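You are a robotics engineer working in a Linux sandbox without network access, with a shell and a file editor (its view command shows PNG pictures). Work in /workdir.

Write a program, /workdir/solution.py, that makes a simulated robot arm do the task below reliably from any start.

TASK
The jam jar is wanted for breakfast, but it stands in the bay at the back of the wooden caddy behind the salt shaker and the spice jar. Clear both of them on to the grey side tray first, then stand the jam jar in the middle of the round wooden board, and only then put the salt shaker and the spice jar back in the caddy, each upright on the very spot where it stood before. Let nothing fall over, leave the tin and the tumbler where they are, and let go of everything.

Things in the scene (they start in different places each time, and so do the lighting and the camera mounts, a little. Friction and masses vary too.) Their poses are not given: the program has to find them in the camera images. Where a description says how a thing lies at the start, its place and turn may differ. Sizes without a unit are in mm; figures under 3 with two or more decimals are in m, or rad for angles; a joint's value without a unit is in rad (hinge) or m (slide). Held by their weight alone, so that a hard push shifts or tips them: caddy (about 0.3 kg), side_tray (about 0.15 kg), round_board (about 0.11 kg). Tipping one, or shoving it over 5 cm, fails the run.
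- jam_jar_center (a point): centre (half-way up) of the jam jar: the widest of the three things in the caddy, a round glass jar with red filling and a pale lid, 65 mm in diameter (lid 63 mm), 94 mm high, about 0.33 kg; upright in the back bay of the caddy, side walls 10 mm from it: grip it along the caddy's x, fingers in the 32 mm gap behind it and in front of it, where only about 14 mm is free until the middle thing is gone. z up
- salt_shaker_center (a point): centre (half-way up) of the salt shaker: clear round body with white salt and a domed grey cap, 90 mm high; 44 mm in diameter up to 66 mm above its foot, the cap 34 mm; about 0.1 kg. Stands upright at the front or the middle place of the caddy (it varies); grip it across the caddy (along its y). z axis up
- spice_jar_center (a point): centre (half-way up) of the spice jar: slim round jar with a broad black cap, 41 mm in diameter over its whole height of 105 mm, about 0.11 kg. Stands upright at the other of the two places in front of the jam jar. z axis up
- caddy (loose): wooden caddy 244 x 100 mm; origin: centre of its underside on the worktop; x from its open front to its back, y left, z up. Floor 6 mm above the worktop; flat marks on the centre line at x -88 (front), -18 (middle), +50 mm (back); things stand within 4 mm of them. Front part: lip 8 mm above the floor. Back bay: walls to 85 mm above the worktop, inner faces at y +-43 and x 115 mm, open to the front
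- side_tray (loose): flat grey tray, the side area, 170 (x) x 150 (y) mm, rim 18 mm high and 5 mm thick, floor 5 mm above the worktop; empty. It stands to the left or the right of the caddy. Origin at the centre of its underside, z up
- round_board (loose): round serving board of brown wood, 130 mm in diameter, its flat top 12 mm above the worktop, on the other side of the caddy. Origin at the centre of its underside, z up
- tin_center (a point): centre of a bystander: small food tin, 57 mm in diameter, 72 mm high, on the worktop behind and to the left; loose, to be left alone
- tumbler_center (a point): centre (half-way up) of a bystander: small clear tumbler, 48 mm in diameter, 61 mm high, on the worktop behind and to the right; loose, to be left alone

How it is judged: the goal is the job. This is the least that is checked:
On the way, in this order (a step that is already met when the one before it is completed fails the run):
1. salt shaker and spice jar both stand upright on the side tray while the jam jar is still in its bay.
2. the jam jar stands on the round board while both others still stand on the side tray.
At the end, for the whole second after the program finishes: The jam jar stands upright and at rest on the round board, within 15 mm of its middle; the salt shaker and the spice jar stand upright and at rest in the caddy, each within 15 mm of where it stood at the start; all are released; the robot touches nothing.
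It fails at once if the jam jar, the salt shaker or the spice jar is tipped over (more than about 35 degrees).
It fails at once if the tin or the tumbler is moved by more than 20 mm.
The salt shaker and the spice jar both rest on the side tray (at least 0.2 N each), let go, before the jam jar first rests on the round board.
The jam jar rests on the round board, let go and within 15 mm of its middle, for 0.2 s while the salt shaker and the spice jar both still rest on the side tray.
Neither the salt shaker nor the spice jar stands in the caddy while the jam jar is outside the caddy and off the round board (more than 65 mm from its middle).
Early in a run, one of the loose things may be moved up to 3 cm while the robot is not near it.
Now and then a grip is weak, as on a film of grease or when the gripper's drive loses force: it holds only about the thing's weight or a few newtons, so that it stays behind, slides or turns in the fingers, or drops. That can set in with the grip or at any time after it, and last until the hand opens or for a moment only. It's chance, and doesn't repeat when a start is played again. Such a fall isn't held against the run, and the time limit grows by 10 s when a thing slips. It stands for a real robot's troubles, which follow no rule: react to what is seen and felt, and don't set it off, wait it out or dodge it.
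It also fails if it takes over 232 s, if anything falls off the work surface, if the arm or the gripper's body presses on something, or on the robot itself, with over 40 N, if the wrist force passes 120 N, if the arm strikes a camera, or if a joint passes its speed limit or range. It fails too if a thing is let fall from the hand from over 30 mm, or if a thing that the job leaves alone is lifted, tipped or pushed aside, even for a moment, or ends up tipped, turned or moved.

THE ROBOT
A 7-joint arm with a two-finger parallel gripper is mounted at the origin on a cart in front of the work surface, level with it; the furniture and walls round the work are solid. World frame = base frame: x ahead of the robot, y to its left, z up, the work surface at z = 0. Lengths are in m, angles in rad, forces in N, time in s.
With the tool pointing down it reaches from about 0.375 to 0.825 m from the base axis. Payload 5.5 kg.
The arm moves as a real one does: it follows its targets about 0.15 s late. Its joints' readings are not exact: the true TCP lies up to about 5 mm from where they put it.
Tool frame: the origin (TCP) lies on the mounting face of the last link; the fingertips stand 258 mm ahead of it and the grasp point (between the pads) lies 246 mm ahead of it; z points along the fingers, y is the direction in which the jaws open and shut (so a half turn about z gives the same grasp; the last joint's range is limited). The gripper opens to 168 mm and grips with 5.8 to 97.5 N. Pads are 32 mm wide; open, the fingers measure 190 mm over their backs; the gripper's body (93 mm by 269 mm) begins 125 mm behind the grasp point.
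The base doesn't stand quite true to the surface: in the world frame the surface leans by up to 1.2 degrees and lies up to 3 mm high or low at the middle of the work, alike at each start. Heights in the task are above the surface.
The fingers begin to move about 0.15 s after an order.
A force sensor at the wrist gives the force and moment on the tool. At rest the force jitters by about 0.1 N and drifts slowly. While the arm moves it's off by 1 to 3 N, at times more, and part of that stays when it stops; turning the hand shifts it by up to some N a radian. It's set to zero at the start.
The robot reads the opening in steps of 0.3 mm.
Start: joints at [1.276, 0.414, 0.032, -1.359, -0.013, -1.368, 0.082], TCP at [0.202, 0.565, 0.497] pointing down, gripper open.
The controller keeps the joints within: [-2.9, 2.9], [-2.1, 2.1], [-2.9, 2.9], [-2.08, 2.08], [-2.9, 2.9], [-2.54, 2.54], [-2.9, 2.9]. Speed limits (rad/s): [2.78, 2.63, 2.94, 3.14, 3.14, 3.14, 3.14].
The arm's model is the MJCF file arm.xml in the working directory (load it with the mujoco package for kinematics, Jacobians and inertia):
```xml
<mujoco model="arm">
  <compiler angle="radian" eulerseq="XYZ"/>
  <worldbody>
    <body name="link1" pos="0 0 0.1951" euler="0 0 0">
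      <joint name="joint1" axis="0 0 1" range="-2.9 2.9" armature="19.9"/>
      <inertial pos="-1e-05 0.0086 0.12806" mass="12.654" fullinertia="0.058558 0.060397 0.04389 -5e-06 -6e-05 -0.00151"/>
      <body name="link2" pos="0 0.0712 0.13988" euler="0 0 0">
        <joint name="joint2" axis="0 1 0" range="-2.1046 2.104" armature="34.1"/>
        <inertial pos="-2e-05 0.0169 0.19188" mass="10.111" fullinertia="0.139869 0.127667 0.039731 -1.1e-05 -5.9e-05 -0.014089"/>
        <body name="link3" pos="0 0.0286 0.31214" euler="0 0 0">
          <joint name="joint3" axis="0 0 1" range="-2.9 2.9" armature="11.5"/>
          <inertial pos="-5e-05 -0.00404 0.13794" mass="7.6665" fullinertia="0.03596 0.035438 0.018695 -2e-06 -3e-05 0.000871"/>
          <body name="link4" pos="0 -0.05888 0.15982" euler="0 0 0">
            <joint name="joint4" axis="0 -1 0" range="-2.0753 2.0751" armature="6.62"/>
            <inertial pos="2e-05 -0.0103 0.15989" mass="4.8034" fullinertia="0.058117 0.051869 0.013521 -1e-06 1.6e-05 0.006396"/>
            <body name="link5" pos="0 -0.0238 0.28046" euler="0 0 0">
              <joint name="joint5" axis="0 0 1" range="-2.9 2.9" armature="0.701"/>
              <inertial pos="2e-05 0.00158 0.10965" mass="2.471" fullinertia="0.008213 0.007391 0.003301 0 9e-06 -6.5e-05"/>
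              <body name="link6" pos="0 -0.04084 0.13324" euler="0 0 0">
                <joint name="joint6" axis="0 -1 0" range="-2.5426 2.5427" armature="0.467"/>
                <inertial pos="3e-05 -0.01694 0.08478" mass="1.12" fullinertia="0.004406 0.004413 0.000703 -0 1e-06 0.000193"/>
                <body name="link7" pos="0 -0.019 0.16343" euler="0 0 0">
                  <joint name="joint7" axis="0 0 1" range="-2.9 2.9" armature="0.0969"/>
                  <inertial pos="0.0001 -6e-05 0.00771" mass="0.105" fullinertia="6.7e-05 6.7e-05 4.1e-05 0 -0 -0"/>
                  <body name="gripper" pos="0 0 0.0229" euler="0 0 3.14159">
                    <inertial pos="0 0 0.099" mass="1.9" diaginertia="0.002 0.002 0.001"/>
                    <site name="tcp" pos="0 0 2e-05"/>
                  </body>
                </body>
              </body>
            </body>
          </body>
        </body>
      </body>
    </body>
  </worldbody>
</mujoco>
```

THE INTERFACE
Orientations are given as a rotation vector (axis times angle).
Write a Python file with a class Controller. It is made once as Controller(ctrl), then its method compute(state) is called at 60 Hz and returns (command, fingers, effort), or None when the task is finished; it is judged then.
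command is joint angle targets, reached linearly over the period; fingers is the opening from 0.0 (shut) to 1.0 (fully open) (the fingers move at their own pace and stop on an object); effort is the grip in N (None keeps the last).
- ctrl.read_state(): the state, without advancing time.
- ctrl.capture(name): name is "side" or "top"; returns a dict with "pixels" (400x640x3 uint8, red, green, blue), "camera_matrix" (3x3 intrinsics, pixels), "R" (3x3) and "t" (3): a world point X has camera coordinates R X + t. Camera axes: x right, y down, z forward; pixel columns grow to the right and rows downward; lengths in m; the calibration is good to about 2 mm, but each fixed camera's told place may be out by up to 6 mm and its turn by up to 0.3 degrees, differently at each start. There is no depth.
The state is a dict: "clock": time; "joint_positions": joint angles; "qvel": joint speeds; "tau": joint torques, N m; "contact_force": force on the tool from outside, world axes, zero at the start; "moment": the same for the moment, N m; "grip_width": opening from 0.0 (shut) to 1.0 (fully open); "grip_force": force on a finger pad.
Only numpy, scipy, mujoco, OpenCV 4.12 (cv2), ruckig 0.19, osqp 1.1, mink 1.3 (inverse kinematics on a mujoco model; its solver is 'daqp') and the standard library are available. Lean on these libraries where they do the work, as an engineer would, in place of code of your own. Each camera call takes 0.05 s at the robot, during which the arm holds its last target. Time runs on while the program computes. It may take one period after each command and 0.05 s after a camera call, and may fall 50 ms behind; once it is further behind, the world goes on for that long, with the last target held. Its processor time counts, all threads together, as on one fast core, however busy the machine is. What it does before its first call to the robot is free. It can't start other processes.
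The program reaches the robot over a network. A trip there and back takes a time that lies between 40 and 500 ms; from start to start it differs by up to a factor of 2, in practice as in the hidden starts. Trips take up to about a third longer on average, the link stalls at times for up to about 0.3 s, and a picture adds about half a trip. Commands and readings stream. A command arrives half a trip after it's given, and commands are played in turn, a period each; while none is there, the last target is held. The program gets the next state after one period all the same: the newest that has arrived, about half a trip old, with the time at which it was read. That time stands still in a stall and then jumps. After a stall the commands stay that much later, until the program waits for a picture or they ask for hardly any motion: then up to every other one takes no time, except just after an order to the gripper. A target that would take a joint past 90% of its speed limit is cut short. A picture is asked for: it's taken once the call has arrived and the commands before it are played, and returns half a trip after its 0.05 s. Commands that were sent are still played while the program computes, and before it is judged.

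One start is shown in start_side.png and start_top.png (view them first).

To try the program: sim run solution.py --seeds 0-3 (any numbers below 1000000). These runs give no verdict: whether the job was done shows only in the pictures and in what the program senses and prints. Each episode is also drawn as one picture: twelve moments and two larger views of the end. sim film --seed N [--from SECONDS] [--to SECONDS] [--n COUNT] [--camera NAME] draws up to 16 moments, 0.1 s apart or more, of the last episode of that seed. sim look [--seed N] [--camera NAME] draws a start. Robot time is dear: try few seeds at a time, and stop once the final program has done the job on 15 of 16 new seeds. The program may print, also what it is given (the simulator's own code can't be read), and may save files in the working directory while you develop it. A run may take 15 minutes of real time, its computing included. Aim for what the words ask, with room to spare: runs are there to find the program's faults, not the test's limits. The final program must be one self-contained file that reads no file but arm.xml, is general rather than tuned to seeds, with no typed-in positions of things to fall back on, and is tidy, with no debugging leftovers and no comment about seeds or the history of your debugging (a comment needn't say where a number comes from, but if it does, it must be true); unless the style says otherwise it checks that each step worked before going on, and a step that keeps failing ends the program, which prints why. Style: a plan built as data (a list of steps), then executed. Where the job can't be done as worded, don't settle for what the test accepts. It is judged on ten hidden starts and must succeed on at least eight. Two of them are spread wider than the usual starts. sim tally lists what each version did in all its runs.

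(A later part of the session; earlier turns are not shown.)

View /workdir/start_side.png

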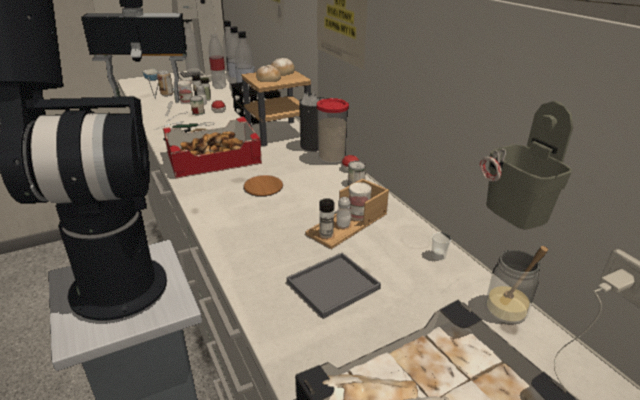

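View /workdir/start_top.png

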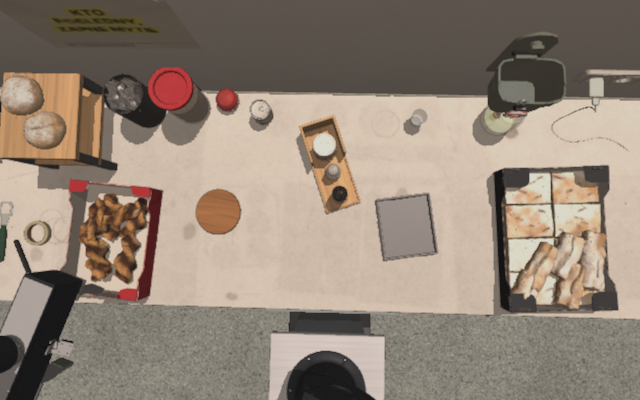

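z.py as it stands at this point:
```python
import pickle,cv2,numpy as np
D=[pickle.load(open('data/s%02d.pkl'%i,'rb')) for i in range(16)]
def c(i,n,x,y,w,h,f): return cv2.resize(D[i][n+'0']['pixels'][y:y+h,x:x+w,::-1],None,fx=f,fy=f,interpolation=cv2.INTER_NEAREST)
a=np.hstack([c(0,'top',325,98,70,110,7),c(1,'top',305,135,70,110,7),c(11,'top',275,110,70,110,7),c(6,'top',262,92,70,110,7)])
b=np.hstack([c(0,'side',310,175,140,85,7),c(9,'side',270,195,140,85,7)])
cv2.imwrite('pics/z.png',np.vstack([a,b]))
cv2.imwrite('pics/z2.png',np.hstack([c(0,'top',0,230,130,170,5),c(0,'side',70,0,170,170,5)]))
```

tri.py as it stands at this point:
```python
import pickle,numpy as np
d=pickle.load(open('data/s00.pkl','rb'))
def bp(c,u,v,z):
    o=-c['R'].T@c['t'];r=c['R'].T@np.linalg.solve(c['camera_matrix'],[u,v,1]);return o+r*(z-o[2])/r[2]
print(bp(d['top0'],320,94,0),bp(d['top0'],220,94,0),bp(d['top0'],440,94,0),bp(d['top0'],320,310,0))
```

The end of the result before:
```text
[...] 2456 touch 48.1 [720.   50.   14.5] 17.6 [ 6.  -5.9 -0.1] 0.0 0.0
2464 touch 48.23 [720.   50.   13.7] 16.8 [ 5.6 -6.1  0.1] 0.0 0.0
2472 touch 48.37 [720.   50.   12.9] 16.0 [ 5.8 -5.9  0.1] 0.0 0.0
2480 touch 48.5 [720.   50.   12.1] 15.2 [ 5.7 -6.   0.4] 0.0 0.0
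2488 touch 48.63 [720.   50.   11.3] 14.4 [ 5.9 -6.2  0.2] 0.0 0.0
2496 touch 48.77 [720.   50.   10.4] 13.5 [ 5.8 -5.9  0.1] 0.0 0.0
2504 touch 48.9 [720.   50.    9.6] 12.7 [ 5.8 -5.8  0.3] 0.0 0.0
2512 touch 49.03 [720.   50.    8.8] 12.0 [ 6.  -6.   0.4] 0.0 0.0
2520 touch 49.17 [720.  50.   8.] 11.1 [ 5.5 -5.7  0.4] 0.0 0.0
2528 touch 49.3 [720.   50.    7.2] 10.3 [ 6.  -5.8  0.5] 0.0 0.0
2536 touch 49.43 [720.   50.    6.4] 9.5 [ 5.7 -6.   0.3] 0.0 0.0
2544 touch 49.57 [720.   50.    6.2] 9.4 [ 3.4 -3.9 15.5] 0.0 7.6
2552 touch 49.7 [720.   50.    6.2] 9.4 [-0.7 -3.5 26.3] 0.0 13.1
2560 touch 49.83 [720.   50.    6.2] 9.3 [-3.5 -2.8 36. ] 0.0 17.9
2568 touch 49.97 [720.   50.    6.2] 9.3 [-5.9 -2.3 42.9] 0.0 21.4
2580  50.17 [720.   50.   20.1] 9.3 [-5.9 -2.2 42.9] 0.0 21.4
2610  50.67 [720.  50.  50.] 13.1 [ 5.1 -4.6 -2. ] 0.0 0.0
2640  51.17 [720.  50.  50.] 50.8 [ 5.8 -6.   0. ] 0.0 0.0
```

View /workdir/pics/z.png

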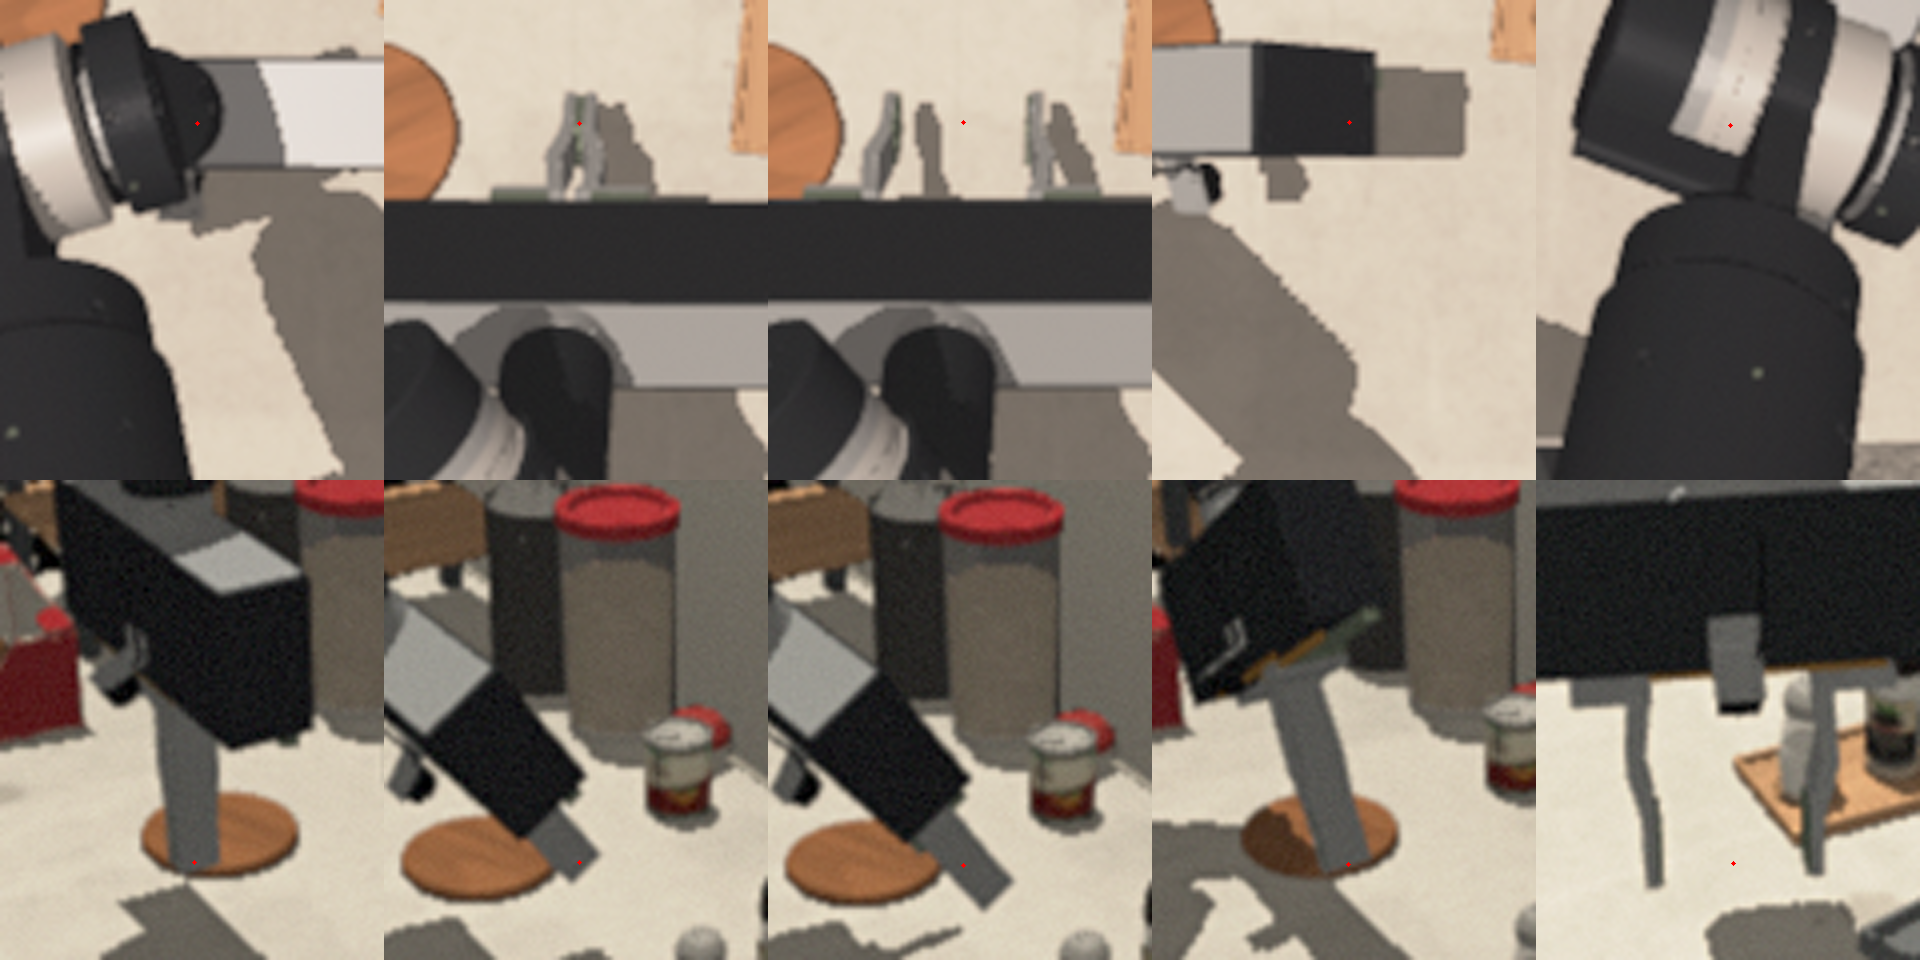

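```bash
cd /workdir; cat > z.py <<'E'
import pickle,cv2,numpy as np
d=pickle.load(open('data/s09.pkl','rb'))
for n in('top','side'):
    im=(d[n+'0']['pixels'].astype(float)+d[n+'1']['pixels'])/2
    im=(255*(im/255)**.7).astype(np.uint8)
    cv2.imwrite('pics/f_%s.png'%n,cv2.resize(im[:,:,::-1],None,fx=3,fy=3,interpolation=cv2.INTER_CUBIC))
E
python z.py
```

View /workdir/pics/f_top.png

View /workdir/pics/f_side.png

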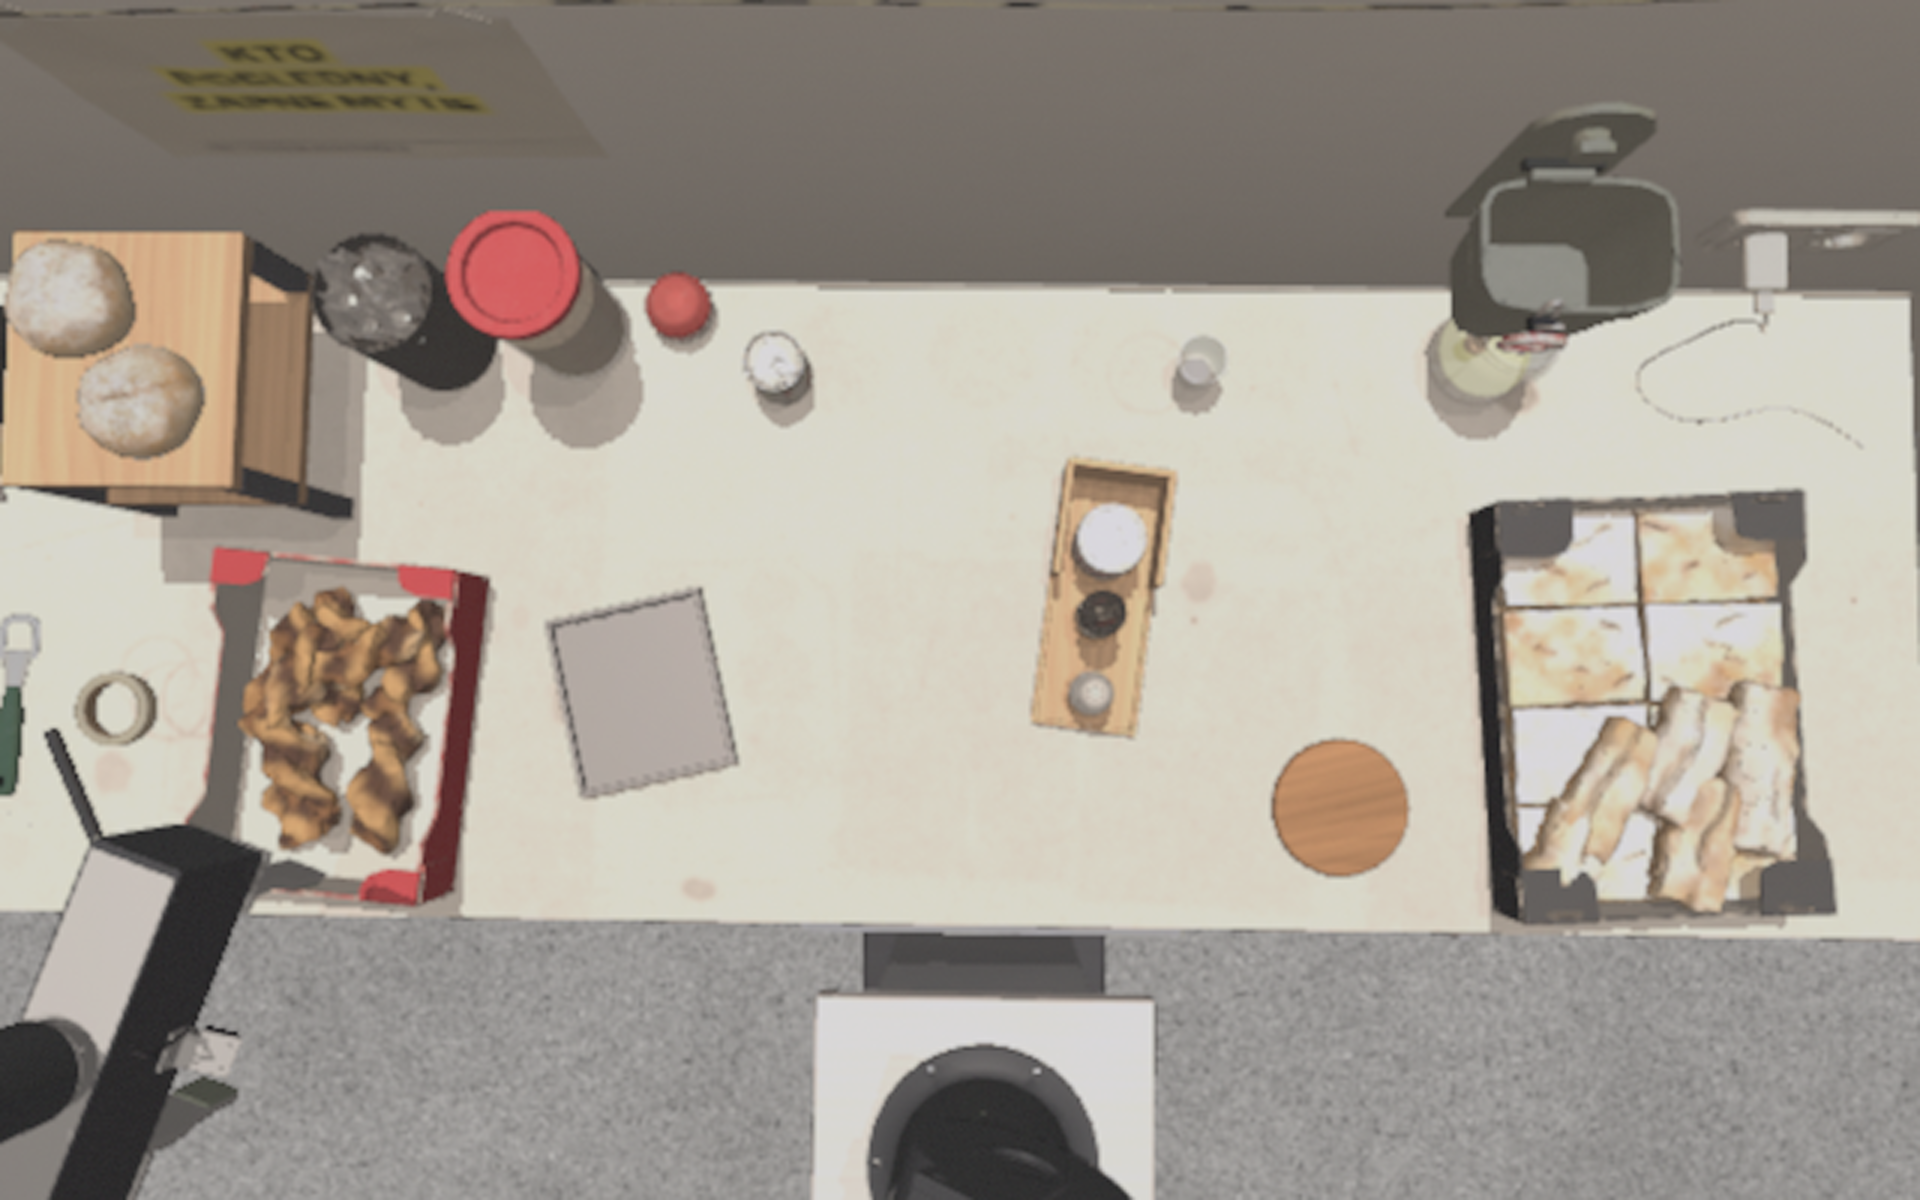

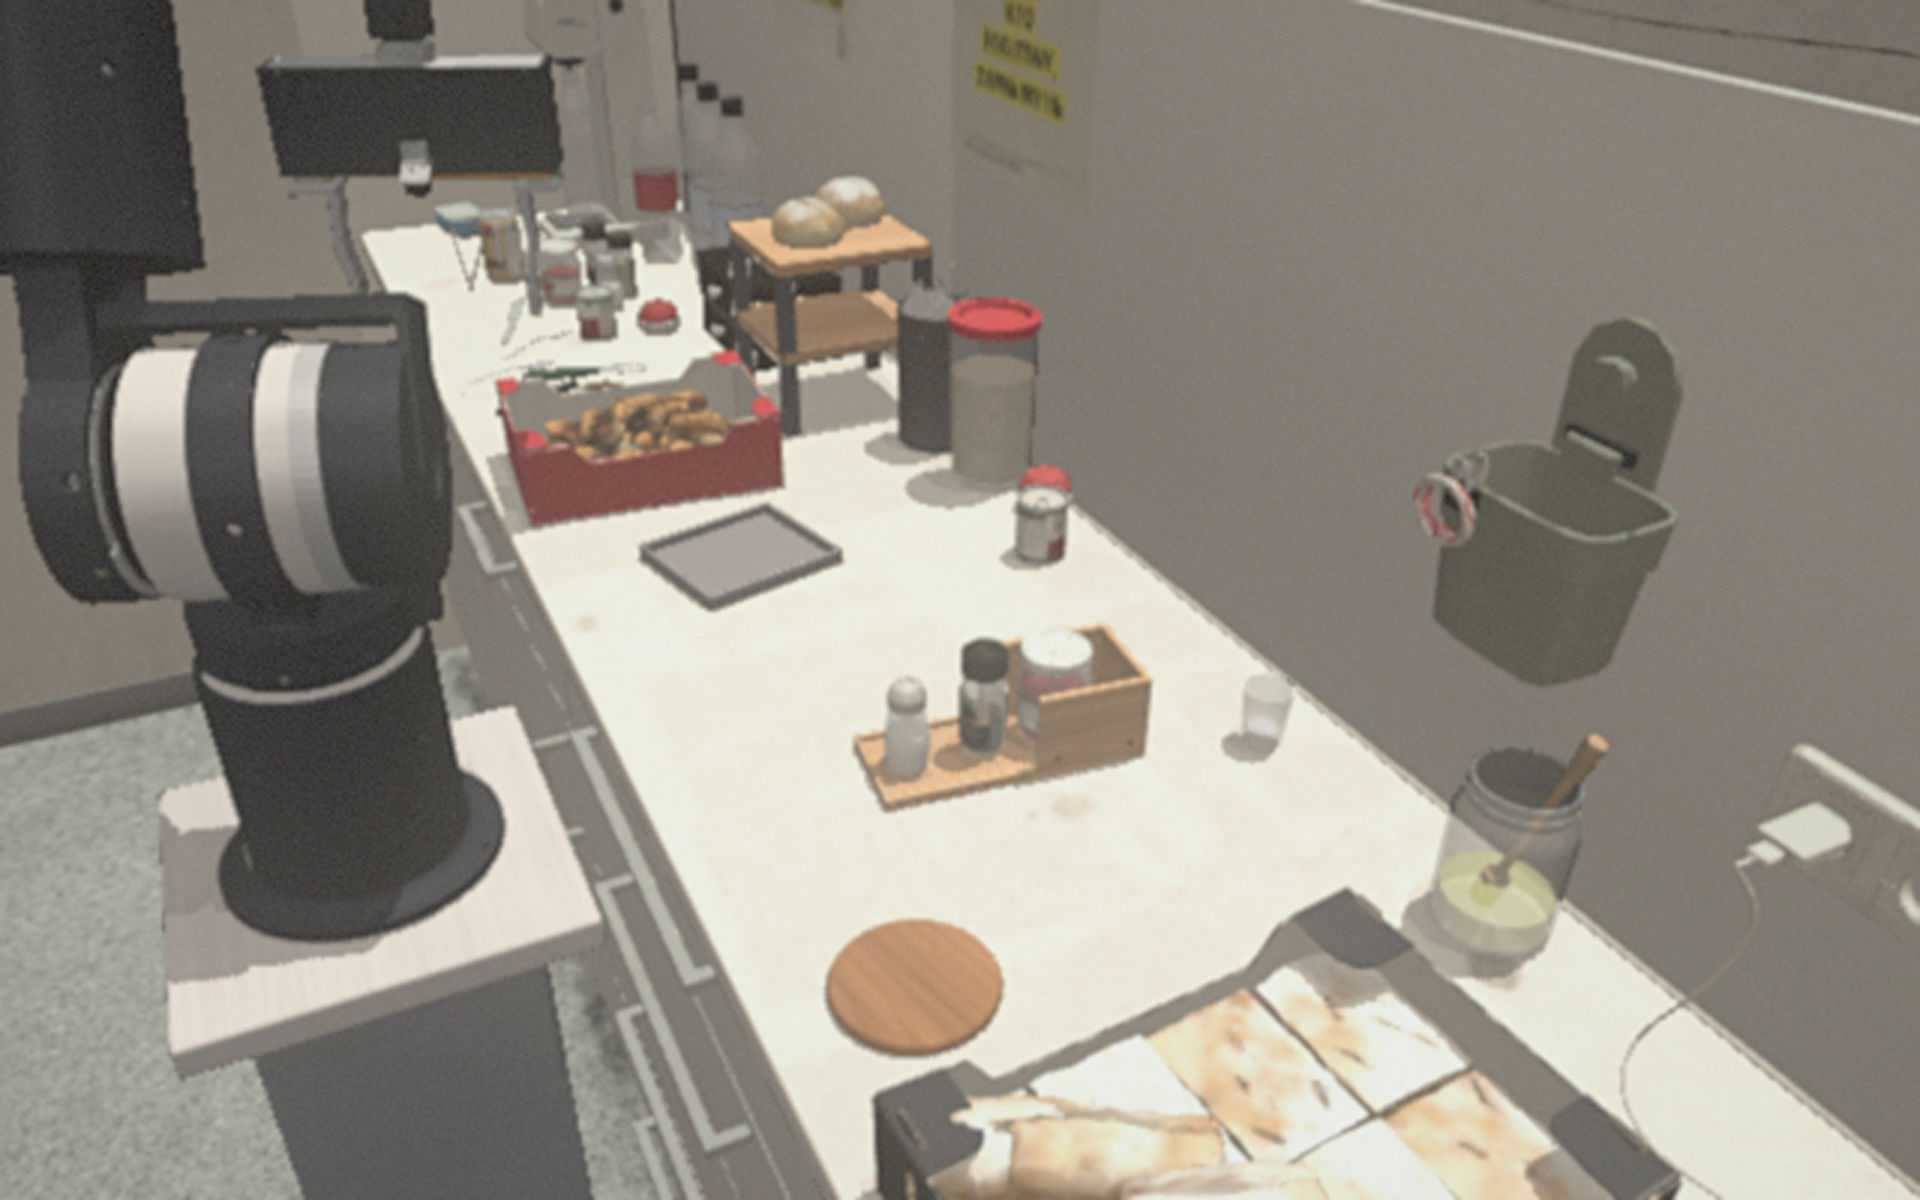

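```bash
cd /workdir; cat > tri.py <<'E'
import pickle,numpy as np,cv2
d=pickle.load(open('data/s09.pkl','rb'))
P=[c['camera_matrix']@np.c_[c['R'],c['t']] for c in(d['top0'],d['side0'])]
def tri(n,a,b):
    X=cv2.triangulatePoints(*P,(np.array(a,float)-1)/3,(np.array(b,float)-1)/3)[:,0];X/=X[3]
    print(n,X[:3].round(3),[(p@X)[:2]/(p@X)[2]*3+1-q for p,q in zip(P,(a,b))])
tri('poster',(607,157),(1086,208));tri('poster txt',(488,110),(1062,121))
tri('canister lid',(513,273),(994,317));tri('bin ring',(1533,340),(1445,508));tri('bin top',(1615,105),(1628,320))
tri('redbox',(455,575),(778,408));tri('socket',(1738,212),(1800,748));tri('pastry',(1497,505),(1347,892))
tri('spoon',(1535,330),(1597,745));tri('tin',(774,362),(1042,502));tri('board',(1340,807),(914,983))
E
python tri.py
```

```text
poster [0.825 0.287 0.355] [array([-4.46208711,  8.02563736]), array([ 6.68028495, -0.91932669])]
poster txt [0.829 0.348 0.432] [array([-5.34802514,  9.73816268]), array([ 7.47800598, -1.00139751])]
canister lid [0.781 0.404 0.205] [array([-3.95822407,  7.90995438]), array([ 6.69317638, -0.61272628])]
bin ring [ 0.7   -0.391  0.333] [array([-4.35837484,  6.05602924]), array([ 8.40867544, -2.20322811])]
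bin top [ 0.826 -0.401  0.45 ] [array([-9.40000794, 10.87510491]), array([14.54258293, -5.38645749])]
redbox [0.536 0.48  0.106] [array([-2.7559114 ,  7.02587541]), array([6.05315451, 0.0148387 ])]
socket [ 0.832 -0.595  0.227] [array([-4.32509525,  4.92452087]), array([ 8.36674453, -3.06155744])]
pastry [ 0.613 -0.452  0.076] [array([-2.36916777,  3.76990132]), array([ 5.93149281, -1.12646653])]
spoon [ 0.772 -0.473  0.16 ] [array([ 15.49533852, -19.31095237]), array([-29.60960566,   7.46210552])]
tin [0.74  0.206 0.063] [array([-3.41961984,  6.64769535]), array([ 6.6569549 , -0.68565547])]
board [ 0.334 -0.327 -0.002] [array([-2.17326597,  4.96028292]), array([ 7.45257666, -0.30858579])]
```

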